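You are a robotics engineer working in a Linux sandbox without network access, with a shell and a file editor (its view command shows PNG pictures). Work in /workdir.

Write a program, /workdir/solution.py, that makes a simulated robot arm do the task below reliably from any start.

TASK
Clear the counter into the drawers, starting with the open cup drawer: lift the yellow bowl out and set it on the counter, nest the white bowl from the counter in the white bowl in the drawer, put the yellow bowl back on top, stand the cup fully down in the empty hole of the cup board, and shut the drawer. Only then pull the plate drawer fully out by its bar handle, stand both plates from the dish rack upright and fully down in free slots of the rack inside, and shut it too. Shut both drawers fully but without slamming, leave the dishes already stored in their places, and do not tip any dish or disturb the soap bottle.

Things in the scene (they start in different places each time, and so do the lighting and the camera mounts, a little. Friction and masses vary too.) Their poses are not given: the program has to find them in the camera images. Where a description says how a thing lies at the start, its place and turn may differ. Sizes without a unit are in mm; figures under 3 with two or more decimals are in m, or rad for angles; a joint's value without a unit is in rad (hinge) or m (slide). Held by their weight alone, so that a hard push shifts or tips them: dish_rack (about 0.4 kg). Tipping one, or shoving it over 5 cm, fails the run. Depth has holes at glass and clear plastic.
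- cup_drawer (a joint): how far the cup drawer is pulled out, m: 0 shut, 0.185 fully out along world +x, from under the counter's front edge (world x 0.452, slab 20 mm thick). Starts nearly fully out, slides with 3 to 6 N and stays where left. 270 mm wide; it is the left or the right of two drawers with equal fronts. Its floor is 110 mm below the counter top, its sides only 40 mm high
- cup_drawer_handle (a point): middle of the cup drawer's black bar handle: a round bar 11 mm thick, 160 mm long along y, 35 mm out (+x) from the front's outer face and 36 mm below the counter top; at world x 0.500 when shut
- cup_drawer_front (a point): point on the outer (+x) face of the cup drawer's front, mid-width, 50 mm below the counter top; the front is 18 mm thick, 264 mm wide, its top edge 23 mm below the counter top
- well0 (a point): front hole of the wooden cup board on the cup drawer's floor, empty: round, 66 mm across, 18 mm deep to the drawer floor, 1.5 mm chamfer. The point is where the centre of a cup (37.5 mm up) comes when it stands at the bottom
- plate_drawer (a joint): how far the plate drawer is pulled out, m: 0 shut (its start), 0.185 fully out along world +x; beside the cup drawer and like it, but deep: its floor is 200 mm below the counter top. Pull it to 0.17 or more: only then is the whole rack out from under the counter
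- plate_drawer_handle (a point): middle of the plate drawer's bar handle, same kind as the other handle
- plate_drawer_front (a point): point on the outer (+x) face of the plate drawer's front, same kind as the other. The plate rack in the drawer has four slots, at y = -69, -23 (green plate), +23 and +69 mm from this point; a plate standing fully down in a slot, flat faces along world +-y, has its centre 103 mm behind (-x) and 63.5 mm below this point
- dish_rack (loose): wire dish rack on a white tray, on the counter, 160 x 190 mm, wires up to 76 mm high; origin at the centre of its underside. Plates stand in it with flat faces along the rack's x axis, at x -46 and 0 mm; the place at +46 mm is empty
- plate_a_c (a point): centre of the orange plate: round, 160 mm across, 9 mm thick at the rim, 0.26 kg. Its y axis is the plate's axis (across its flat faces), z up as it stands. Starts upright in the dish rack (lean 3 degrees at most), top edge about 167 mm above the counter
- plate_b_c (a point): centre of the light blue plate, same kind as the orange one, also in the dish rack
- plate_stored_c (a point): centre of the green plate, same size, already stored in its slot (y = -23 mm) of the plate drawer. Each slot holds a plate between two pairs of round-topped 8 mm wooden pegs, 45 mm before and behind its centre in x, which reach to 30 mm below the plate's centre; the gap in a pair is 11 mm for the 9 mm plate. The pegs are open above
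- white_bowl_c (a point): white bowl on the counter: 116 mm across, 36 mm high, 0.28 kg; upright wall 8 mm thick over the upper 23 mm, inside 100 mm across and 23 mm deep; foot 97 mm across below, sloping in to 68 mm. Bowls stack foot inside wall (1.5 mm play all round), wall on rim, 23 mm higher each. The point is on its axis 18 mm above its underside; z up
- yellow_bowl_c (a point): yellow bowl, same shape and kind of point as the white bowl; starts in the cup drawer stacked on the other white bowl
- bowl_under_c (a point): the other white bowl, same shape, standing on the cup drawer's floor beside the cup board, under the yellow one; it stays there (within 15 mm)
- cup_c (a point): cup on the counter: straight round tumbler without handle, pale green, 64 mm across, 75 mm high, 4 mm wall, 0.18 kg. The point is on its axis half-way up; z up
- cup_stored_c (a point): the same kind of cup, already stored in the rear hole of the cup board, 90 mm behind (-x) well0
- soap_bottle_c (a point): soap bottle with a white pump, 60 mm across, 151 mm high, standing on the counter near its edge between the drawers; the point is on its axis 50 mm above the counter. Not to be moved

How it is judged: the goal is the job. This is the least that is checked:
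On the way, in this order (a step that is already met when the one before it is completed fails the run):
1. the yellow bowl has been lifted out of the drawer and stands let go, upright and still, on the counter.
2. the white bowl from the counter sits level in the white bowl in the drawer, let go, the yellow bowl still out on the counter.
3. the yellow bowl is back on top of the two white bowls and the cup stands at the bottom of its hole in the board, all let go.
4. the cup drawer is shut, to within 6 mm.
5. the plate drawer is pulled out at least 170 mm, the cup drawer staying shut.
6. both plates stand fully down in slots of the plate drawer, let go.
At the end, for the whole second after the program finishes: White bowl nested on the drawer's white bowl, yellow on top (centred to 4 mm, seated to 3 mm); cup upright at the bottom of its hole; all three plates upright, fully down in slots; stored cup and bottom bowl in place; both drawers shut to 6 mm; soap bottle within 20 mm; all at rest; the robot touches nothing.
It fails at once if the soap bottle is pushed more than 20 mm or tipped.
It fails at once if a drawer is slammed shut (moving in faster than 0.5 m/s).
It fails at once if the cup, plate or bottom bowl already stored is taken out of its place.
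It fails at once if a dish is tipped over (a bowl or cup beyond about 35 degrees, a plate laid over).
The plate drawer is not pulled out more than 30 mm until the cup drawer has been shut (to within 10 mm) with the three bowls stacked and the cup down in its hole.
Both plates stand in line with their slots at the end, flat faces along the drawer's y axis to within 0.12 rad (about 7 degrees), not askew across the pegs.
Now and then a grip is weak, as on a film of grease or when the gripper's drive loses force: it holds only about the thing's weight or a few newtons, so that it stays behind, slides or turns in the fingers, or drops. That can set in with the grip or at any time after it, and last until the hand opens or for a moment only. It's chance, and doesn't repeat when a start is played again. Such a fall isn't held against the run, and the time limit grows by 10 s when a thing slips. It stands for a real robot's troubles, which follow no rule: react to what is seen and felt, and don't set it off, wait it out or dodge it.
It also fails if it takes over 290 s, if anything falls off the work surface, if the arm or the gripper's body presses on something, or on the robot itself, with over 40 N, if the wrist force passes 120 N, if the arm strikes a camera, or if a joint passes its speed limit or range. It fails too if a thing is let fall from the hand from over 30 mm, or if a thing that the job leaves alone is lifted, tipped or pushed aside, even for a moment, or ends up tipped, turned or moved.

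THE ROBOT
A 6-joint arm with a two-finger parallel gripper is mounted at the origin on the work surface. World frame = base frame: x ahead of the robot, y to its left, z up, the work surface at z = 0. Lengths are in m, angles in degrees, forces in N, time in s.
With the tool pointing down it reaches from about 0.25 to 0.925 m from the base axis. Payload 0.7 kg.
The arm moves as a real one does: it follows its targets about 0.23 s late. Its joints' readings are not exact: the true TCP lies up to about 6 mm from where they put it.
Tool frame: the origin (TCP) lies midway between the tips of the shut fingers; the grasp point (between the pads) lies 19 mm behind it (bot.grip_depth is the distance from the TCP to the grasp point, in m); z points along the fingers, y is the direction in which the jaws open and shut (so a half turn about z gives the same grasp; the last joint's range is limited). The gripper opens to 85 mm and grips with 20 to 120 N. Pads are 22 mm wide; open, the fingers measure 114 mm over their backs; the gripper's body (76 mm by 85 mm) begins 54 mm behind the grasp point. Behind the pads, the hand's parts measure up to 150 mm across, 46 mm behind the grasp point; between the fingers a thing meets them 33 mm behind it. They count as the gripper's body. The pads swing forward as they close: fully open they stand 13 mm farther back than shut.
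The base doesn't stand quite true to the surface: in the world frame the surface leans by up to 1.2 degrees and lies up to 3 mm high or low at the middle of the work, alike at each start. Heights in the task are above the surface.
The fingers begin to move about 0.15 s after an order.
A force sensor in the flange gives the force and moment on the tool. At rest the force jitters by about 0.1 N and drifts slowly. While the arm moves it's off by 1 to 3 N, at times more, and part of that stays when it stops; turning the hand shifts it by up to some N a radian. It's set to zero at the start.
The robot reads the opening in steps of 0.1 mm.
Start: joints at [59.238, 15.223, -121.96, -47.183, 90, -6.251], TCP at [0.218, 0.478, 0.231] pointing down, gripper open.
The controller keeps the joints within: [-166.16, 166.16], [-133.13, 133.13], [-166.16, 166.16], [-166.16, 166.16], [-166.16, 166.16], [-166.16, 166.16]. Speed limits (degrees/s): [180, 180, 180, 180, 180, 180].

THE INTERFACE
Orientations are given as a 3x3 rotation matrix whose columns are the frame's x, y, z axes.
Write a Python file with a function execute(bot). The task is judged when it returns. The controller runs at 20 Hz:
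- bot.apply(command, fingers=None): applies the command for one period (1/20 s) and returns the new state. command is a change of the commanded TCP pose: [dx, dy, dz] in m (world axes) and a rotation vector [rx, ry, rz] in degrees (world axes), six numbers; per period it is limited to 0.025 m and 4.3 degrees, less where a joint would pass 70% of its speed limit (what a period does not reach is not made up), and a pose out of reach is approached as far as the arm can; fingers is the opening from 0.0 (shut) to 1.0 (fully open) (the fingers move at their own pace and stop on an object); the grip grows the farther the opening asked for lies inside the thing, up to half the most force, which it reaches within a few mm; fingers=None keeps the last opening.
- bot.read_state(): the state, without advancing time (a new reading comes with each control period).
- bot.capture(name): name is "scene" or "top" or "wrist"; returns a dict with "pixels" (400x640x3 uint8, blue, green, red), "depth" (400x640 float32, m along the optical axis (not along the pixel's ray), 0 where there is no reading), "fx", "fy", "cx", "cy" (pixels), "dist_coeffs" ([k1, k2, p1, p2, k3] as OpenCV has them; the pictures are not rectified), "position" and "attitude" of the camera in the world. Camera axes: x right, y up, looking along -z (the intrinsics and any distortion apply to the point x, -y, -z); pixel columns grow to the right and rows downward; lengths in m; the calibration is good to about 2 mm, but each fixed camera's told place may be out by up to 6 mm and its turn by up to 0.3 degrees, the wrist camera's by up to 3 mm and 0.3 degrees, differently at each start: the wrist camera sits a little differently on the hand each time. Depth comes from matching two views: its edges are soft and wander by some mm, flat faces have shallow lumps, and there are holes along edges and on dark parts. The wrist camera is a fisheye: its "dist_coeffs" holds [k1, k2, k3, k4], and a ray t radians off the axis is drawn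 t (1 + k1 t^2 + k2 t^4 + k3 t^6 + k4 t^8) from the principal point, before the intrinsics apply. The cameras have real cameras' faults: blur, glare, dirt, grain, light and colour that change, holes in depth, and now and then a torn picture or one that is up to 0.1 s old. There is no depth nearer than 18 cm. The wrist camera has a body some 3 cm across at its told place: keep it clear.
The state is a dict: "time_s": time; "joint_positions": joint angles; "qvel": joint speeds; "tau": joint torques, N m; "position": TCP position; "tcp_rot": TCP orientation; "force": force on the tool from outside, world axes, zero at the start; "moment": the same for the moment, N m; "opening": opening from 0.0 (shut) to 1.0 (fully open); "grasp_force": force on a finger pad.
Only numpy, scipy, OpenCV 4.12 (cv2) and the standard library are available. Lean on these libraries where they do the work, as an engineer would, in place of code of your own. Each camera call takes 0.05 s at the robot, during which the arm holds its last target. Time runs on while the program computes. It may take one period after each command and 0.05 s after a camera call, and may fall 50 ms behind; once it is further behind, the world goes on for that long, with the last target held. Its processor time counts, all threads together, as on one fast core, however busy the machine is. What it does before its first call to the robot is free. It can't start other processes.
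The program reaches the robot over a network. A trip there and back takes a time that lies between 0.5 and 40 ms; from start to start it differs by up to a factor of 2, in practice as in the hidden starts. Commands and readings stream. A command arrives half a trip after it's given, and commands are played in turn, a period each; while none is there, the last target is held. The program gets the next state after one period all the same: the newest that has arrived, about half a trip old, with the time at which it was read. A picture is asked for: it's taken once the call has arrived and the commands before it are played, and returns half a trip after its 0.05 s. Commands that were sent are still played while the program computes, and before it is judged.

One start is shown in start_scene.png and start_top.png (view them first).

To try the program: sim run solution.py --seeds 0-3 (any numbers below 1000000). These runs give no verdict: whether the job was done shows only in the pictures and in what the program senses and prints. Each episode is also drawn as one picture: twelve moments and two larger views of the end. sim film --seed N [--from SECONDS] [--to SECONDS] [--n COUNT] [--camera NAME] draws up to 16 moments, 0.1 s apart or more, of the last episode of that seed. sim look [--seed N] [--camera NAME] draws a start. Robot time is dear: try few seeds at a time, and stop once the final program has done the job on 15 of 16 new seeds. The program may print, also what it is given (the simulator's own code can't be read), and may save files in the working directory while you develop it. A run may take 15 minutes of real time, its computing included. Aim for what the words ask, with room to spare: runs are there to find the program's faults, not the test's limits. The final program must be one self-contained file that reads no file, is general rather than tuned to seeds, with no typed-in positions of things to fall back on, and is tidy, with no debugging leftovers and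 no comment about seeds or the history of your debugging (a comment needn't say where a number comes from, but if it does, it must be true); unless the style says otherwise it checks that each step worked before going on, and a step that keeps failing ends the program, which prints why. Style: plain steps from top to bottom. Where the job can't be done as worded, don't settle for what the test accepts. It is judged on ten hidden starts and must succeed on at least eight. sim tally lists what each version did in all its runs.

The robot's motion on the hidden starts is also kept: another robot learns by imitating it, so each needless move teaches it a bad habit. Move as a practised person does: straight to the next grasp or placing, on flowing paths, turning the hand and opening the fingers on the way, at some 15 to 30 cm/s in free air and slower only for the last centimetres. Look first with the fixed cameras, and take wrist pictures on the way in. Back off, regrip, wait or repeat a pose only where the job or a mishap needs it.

View /workdir/start_scene.png

View /workdir/start_top.png

```bash
cd /workdir; ls -la; sim --help; sim run --help; sim film --help; sim look --help; nproc; python3 -V; python3 -c "import matplotlib; print('mpl')"
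```

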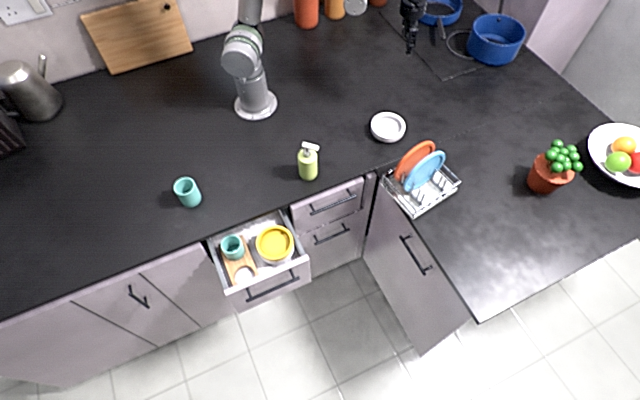

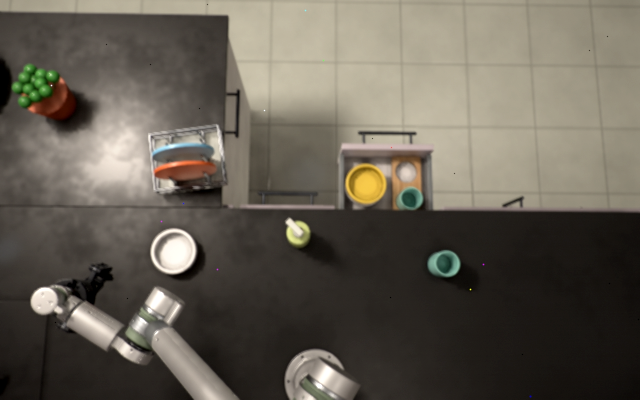

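```text
total 636
drwxr-xr-x  3 agent agent   4096 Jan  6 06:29 .
drwxr-xr-x 23 root  root    4096 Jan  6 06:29 ..
drwxr-xr-x  2 agent agent   4096 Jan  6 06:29 pics
-rw-r--r--  1 agent agent 359287 Jan  1  1970 start_scene.png
-rw-r--r--  1 agent agent 275298 Jan  1  1970 start_top.png
usage: sim [-h] {run,look,film,tally} ...

positional arguments:
  {run,look,film,tally}

options:
  -h, --help            show this help message and exit
usage: sim run [-h] [--seeds SEEDS] [--film] program

positional arguments:
  program

options:
  -h, --help     show this help message and exit
  --seeds SEEDS
  --film
usage: sim film [-h] [--seed SEED] [--from START] [--to STOP] [--n N]
                [--camera CAMERA]

options:
  -h, --help       show this help message and exit
  --seed SEED
  --from START
  --to STOP
  --n N
  --camera CAMERA
usage: sim look [-h] [--seed SEED] [--camera CAMERA]

options:
  -h, --help       show this help message and exit
  --seed SEED
  --camera CAMERA
4
Python 3.13.15
Traceback (most recent call last):
  File "<string>", line 1, in <module>
    import matplotlib; print('mpl')
    ^^^^^^^^^^^^^^^^^
ModuleNotFoundError: No module named 'matplotlib'
```

```bash
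cd /workdir; mkdir -p data; cat > probe.py <<'E'
import numpy as np, pickle, time, os
def execute(bot):
    s=bot.read_state()
    print(s, bot.grip_depth, [a for a in dir(bot) if not a.startswith('_')])
    d={'state':s}
    for n in ['top','scene','wrist']:
        d[n]=[bot.capture(n) for i in range(2)]
        print(n,{k:v for k,v in d[n][0].items() if k not in('pixels','depth')})
    i=0
    while os.path.exists(f'/workdir/data/p{i}.pkl'): i+=1
    pickle.dump(d,open(f'/workdir/data/p{i}.pkl','wb'))
    print('saved',i)
E
time sim run probe.py --seeds 0; ls pics data; sim tally
```

```text
seed 0: ran (1.61 s)
  peaks (forces smoothed over 0.04 s; joint_speed as a share of its limit): {'wrist_N': 0.01, 'joint_speed': 0.0}
  printed:
    {'time_s': 0.0, 'joint_positions': array([  59.2375473 ,   15.25192941, -121.98591897,  -47.16187143,
             89.99999233,   -6.25192786]), 'qvel': array([ 0.01227429, -0.00773267, -0.03413977, -0.00513146, -0.03812089,
           -0.0159495 ]), 'tau': array([ 1.01310008e-01, -2.12364062e+01,  1.14633908e+01, -2.54110340e+00,
            5.72452566e-03,  4.70465788e-03]), 'position': array([0.2176503 , 0.47741048, 0.23079933]), 'tcp_rot': array([[ 4.14859942e-01,  9.09885030e-01, -6.78131656e-04],
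           [ 9.09884328e-01, -4.14860471e-01, -1.13953494e-03],
           [-1.31817580e-03, -1.44273968e-04, -9.99999121e-01]]), 'force': array([0., 0., 0.]), 'moment': array([-7.46959113e-05, -1.05099534e-03,  6.35758009e-04]), 'grasp_force': 0.0, 'opening': 0.9998360655737705} 0.0187 ['PlanningError', 'apply', 'capture', 'grip_depth', 'read_state']
    top {'fx': 511.02222222222224, 'fy': 510.90000000000003, 'cx': 314.84444444444443, 'cy': 201.93333333333334, 'dist_coeffs': array([0., 0., 0., 0., 0.]), 'position': array([0.24549596, 0.03023567, 1.35773077]), 'attitude': array([[-0.00731846,  0.98445331, -0.17549395],
           [-0.99989965, -0.00507559,  0.01322581],
           [ 0.01212946,  0.17557314,  0.98439167]])}
    scene {'fx': 391.58, 'fy': 391.13, 'cx': 319.92, 'cy': 198.51, 'dist_coeffs': array([-0.05389,  0.05909, -0.00084,  0.00067, -0.01916]), 'position': array([ 1.05466499, -0.19364093,  1.07197291]), 'attitude': array([[ 0.36372047, -0.8001248 ,  0.47697769],
           [ 0.93149037,  0.31557746, -0.18093247],
           [-0.00575485,  0.51010897,  0.86009053]])}
    wrist {'fx': 180.91111111111113, 'fy': 161.01111111111112, 'cx': 319.7555555555556, 'cy': 202.63888888888889, 'dist_coeffs': array([-0.01477, -0.03108,  0.00975, -0.00104]), 'position': array([0.24943309, 0.55290288, 0.37293347]), 'attitude': array([[ 9.09767749e-01,  3.93620711e-01,  1.31853624e-01],
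           [-4.15117146e-01,  8.63136935e-01,  2.87528063e-01],
           [-6.30731929e-04, -3.16318459e-01,  9.48652853e-01]])}
    saved 0
1 run
data:
p0.pkl

pics:
version 1, probe.py: 1 runs, on seeds 0; peak wrist force 0 N, highest fall 0 mm, largest shift of a thing to be left alone 0 mm
The program as it stands hasn't run.

real	0m10.724s
user	0m0.062s
sys	0m0.000s
```

```bash
cd /workdir; sim run probe.py --seeds 1-11 | grep -E "seed|saved|position'"|cut -c1-260; ls pics data; cat > mont.py <<'E'
import pickle,cv2,numpy as np
for n in ['top','scene','wrist']:
    ims=[pickle.load(open(f'data/p{i}.pkl','rb'))[n][0]['pixels'] for i in range(12)]
    cv2.imwrite(f'm_{n}.png',np.vstack([np.hstack(ims[i*3:i*3+3]) for i in range(4)]))
E
python3 mont.py
```

View /workdir/m_top.png

View /workdir/m_scene.png

View /workdir/m_wrist.png

```text
seed 1: ran (1.61 s)
            1.85788682e-02,  1.08842103e-02]), 'position': array([0.21764434, 0.47740934, 0.23079255]), 'tcp_rot': array([[ 4.14871597e-01,  9.09879711e-01, -6.85256552e-04],
    top {'fx': 511.02222222222224, 'fy': 510.90000000000003, 'cx': 314.84444444444443, 'cy': 201.93333333333334, 'dist_coeffs': array([0., 0., 0., 0., 0.]), 'position': array([0.22705112, 0.04072762, 1.37928582]), 'attitude': array([[-0.02021003,  0.98320015, 
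    scene {'fx': 391.58, 'fy': 391.13, 'cx': 319.92, 'cy': 198.51, 'dist_coeffs': array([-0.05389,  0.05909, -0.00084,  0.00067, -0.01916]), 'position': array([ 1.05795157, -0.21771485,  1.03542711]), 'attitude': array([[ 0.39998198, -0.77686818,  0.48630263],
    wrist {'fx': 180.91111111111113, 'fy': 161.01111111111112, 'cx': 319.7555555555556, 'cy': 202.63888888888889, 'dist_coeffs': array([-0.01477, -0.03108,  0.00975, -0.00104]), 'position': array([0.24943233, 0.55290336, 0.37293379]), 'attitude': array([[ 9.09
    saved 4
seed 2: ran (1.61 s)
            6.78003962e-03, -8.32762506e-03]), 'position': array([0.21764133, 0.47741139, 0.23079324]), 'tcp_rot': array([[ 4.14867740e-01,  9.09881474e-01, -6.79129186e-04],
    top {'fx': 511.02222222222224, 'fy': 510.90000000000003, 'cx': 314.84444444444443, 'cy': 201.93333333333334, 'dist_coeffs': array([0., 0., 0., 0., 0.]), 'position': array([0.23830218, 0.05727698, 1.38600917]), 'attitude': array([[ 0.01191417,  0.98387166, 
    scene {'fx': 391.58, 'fy': 391.13, 'cx': 319.92, 'cy': 198.51, 'dist_coeffs': array([-0.05389,  0.05909, -0.00084,  0.00067, -0.01916]), 'position': array([ 1.0734097 , -0.18626395,  1.05678214]), 'attitude': array([[ 0.35617265, -0.79893281,  0.48461057],
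    wrist {'fx': 180.91111111111113, 'fy': 161.01111111111112, 'cx': 319.7555555555556, 'cy': 202.63888888888889, 'dist_coeffs': array([-0.01477, -0.03108,  0.00975, -0.00104]), 'position': array([0.24942848, 0.55290446, 0.37293282]), 'attitude': array([[ 9.09
    saved 1
seed 3: ran (1.62 s)
            1.22692877e-02, -1.61651306e-03]), 'position': array([0.21763967, 0.4774089 , 0.23079101]), 'tcp_rot': array([[ 4.14865191e-01,  9.09882622e-01, -6.98242043e-04],
    top {'fx': 511.02222222222224, 'fy': 510.90000000000003, 'cx': 314.84444444444443, 'cy': 201.93333333333334, 'dist_coeffs': array([0., 0., 0., 0., 0.]), 'position': array([0.25238619, 0.04126492, 1.38490615]), 'attitude': array([[ 0.02316702,  0.98788627, 
    scene {'fx': 391.58, 'fy': 391.13, 'cx': 319.92, 'cy': 198.51, 'dist_coeffs': array([-0.05389,  0.05909, -0.00084,  0.00067, -0.01916]), 'position': array([ 1.07322688, -0.20306653,  1.05916282]), 'attitude': array([[ 0.36550102, -0.79671494,  0.4813048 ],
    wrist {'fx': 180.91111111111113, 'fy': 161.01111111111112, 'cx': 319.7555555555556, 'cy': 202.63888888888889, 'dist_coeffs': array([-0.01477, -0.03108,  0.00975, -0.00104]), 'position': array([0.2494317 , 0.55290364, 0.37293385]), 'attitude': array([[ 9.09
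    saved 2
seed 4: ran (1.61 s)
           -3.62304360e-03, -6.31390795e-03]), 'position': array([0.21764246, 0.47740874, 0.23079144]), 'tcp_rot': array([[ 4.14865701e-01,  9.09882394e-01, -6.91718245e-04],
    top {'fx': 511.02222222222224, 'fy': 510.90000000000003, 'cx': 314.84444444444443, 'cy': 201.93333333333334, 'dist_coeffs': array([0., 0., 0., 0., 0.]), 'position': array([0.22959661, 0.02841285, 1.38049742]), 'attitude': array([[ 0.01311137,  0.98269138, 
    scene {'fx': 391.58, 'fy': 391.13, 'cx': 319.92, 'cy': 198.51, 'dist_coeffs': array([-0.05389,  0.05909, -0.00084,  0.00067, -0.01916]), 'position': array([ 1.06989583, -0.17807608,  1.05895787]), 'attitude': array([[ 0.36341483, -0.78478299,  0.50204116],
    wrist {'fx': 180.91111111111113, 'fy': 161.01111111111112, 'cx': 319.7555555555556, 'cy': 202.63888888888889, 'dist_coeffs': array([-0.01477, -0.03108,  0.00975, -0.00104]), 'position': array([0.24943329, 0.55290303, 0.37293396]), 'attitude': array([[ 9.09
    saved 3
seed 5: ran (1.62 s)
           -6.74514465e-03,  5.46730303e-03]), 'position': array([0.217643  , 0.47741199, 0.23079796]), 'tcp_rot': array([[ 4.14855281e-01,  9.09887154e-01, -6.80527081e-04],
    top {'fx': 511.02222222222224, 'fy': 510.90000000000003, 'cx': 314.84444444444443, 'cy': 201.93333333333334, 'dist_coeffs': array([0., 0., 0., 0., 0.]), 'position': array([0.23884448, 0.05185881, 1.36894685]), 'attitude': array([[-0.01603981,  0.98509117, 
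    scene {'fx': 391.58, 'fy': 391.13, 'cx': 319.92, 'cy': 198.51, 'dist_coeffs': array([-0.05389,  0.05909, -0.00084,  0.00067, -0.01916]), 'position': array([ 1.06113385, -0.20670212,  1.05951279]), 'attitude': array([[ 0.36586478, -0.79978949,  0.47589887],
    wrist {'fx': 180.91111111111113, 'fy': 161.01111111111112, 'cx': 319.7555555555556, 'cy': 202.63888888888889, 'dist_coeffs': array([-0.01477, -0.03108,  0.00975, -0.00104]), 'position': array([0.24942888, 0.55290424, 0.37293271]), 'attitude': array([[ 9.09
    saved 5
seed 6: ran (1.62 s)
            1.79127631e-02,  5.25323823e-03]), 'position': array([0.21765037, 0.47740614, 0.23079709]), 'tcp_rot': array([[ 4.14883790e-01,  9.09874161e-01, -6.72220726e-04],
    top {'fx': 511.02222222222224, 'fy': 510.90000000000003, 'cx': 314.84444444444443, 'cy': 201.93333333333334, 'dist_coeffs': array([0., 0., 0., 0., 0.]), 'position': array([0.26571295, 0.02593499, 1.37163346]), 'attitude': array([[ 0.01037478,  0.98672196, 
    scene {'fx': 391.58, 'fy': 391.13, 'cx': 319.92, 'cy': 198.51, 'dist_coeffs': array([-0.05389,  0.05909, -0.00084,  0.00067, -0.01916]), 'position': array([ 1.05662406, -0.20124612,  1.06507085]), 'attitude': array([[ 0.38676696, -0.78949258,  0.47656351],
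    wrist {'fx': 180.91111111111113, 'fy': 161.01111111111112, 'cx': 319.7555555555556, 'cy': 202.63888888888889, 'dist_coeffs': array([-0.01477, -0.03108,  0.00975, -0.00104]), 'position': array([0.24943236, 0.55290345, 0.37293401]), 'attitude': array([[ 9.09
    saved 6
seed 7: ran (1.62 s)
           -2.13323895e-03, -1.61255216e-02]), 'position': array([0.2176474 , 0.47740944, 0.23079323]), 'tcp_rot': array([[ 4.14865900e-01,  9.09882310e-01, -6.83143578e-04],
    top {'fx': 511.02222222222224, 'fy': 510.90000000000003, 'cx': 314.84444444444443, 'cy': 201.93333333333334, 'dist_coeffs': array([0., 0., 0., 0., 0.]), 'position': array([0.2261861 , 0.03168326, 1.36214139]), 'attitude': array([[ 0.02855061,  0.98187895, 
    scene {'fx': 391.58, 'fy': 391.13, 'cx': 319.92, 'cy': 198.51, 'dist_coeffs': array([-0.05389,  0.05909, -0.00084,  0.00067, -0.01916]), 'position': array([ 1.04707898, -0.20950829,  1.03424734]), 'attitude': array([[ 0.40406032, -0.77931892,  0.47895435],
    wrist {'fx': 180.91111111111113, 'fy': 161.01111111111112, 'cx': 319.7555555555556, 'cy': 202.63888888888889, 'dist_coeffs': array([-0.01477, -0.03108,  0.00975, -0.00104]), 'position': array([0.24943315, 0.55290371, 0.37293522]), 'attitude': array([[ 9.09
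    saved 7
seed 8: ran (1.61 s)
           -5.06377512e-03, -4.03706031e-03]), 'position': array([0.21763839, 0.47740281, 0.23078777]), 'tcp_rot': array([[ 4.14877817e-01,  9.09876863e-01, -7.01540507e-04],
    top {'fx': 511.02222222222224, 'fy': 510.90000000000003, 'cx': 314.84444444444443, 'cy': 201.93333333333334, 'dist_coeffs': array([0., 0., 0., 0., 0.]), 'position': array([0.25837572, 0.0491418 , 1.37563979]), 'attitude': array([[ 0.02333252,  0.98659719, 
    scene {'fx': 391.58, 'fy': 391.13, 'cx': 319.92, 'cy': 198.51, 'dist_coeffs': array([-0.05389,  0.05909, -0.00084,  0.00067, -0.01916]), 'position': array([ 1.08674377, -0.19554235,  1.03330953]), 'attitude': array([[ 0.34404038, -0.78492296,  0.51529813],
    wrist {'fx': 180.91111111111113, 'fy': 161.01111111111112, 'cx': 319.7555555555556, 'cy': 202.63888888888889, 'dist_coeffs': array([-0.01477, -0.03108,  0.00975, -0.00104]), 'position': array([0.24942834, 0.55290489, 0.37293358]), 'attitude': array([[ 9.09
    saved 8
seed 9: ran (1.61 s)
           -4.64977127e-03,  1.53031480e-02]), 'position': array([0.21764252, 0.47741184, 0.23079995]), 'tcp_rot': array([[ 4.14863586e-01,  9.09883371e-01, -6.74558951e-04],
    top {'fx': 511.02222222222224, 'fy': 510.90000000000003, 'cx': 314.84444444444443, 'cy': 201.93333333333334, 'dist_coeffs': array([0., 0., 0., 0., 0.]), 'position': array([0.23829655, 0.04039531, 1.38335534]), 'attitude': array([[-0.02682827,  0.98275898, 
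    scene {'fx': 391.58, 'fy': 391.13, 'cx': 319.92, 'cy': 198.51, 'dist_coeffs': array([-0.05389,  0.05909, -0.00084,  0.00067, -0.01916]), 'position': array([ 1.06227353, -0.18691332,  1.04463201]), 'attitude': array([[ 0.37145939, -0.79255516,  0.48360547],
    wrist {'fx': 180.91111111111113, 'fy': 161.01111111111112, 'cx': 319.7555555555556, 'cy': 202.63888888888889, 'dist_coeffs': array([-0.01477, -0.03108,  0.00975, -0.00104]), 'position': array([0.24943015, 0.5529026 , 0.37293043]), 'attitude': array([[ 9.09
    saved 9
seed 10: ran (1.61 s)
            2.17296806e-02,  5.21130947e-04]), 'position': array([0.21764243, 0.47740766, 0.23078663]), 'tcp_rot': array([[ 4.14862066e-01,  9.09884047e-01, -6.98393691e-04],
    top {'fx': 511.02222222222224, 'fy': 510.90000000000003, 'cx': 314.84444444444443, 'cy': 201.93333333333334, 'dist_coeffs': array([0., 0., 0., 0., 0.]), 'position': array([0.26479895, 0.03328931, 1.38794508]), 'attitude': array([[ 0.02584732,  0.98945286, 
    scene {'fx': 391.58, 'fy': 391.13, 'cx': 319.92, 'cy': 198.51, 'dist_coeffs': array([-0.05389,  0.05909, -0.00084,  0.00067, -0.01916]), 'position': array([ 1.05821312, -0.18882817,  1.05624143]), 'attitude': array([[ 0.38470327, -0.79929941,  0.46165339],
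    wrist {'fx': 180.91111111111113, 'fy': 161.01111111111112, 'cx': 319.7555555555556, 'cy': 202.63888888888889, 'dist_coeffs': array([-0.01477, -0.03108,  0.00975, -0.00104]), 'position': array([0.24943237, 0.55290284, 0.37293279]), 'attitude': array([[ 9.09
    saved 10
seed 11: ran (1.61 s)
            1.14171672e-02, -2.45436271e-02]), 'position': array([0.21763816, 0.47741026, 0.23079207]), 'tcp_rot': array([[ 4.14868970e-01,  9.09880908e-01, -6.85699130e-04],
    top {'fx': 511.02222222222224, 'fy': 510.90000000000003, 'cx': 314.84444444444443, 'cy': 201.93333333333334, 'dist_coeffs': array([0., 0., 0., 0., 0.]), 'position': array([0.23487862, 0.03301317, 1.38929165]), 'attitude': array([[-5.91014476e-03,  9.845946
    scene {'fx': 391.58, 'fy': 391.13, 'cx': 319.92, 'cy': 198.51, 'dist_coeffs': array([-0.05389,  0.05909, -0.00084,  0.00067, -0.01916]), 'position': array([ 1.04943631, -0.17738778,  1.05681472]), 'attitude': array([[ 0.33944669, -0.80526594,  0.48613034],
    wrist {'fx': 180.91111111111113, 'fy': 161.01111111111112, 'cx': 319.7555555555556, 'cy': 202.63888888888889, 'dist_coeffs': array([-0.01477, -0.03108,  0.00975, -0.00104]), 'position': array([0.24942947, 0.55290445, 0.37293363]), 'attitude': array([[ 9.09
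    saved 11
data:
p0.pkl
p1.pkl
p10.pkl
p11.pkl
p2.pkl
p3.pkl
p4.pkl
p5.pkl
p6.pkl
p7.pkl
p8.pkl
p9.pkl

pics:
```

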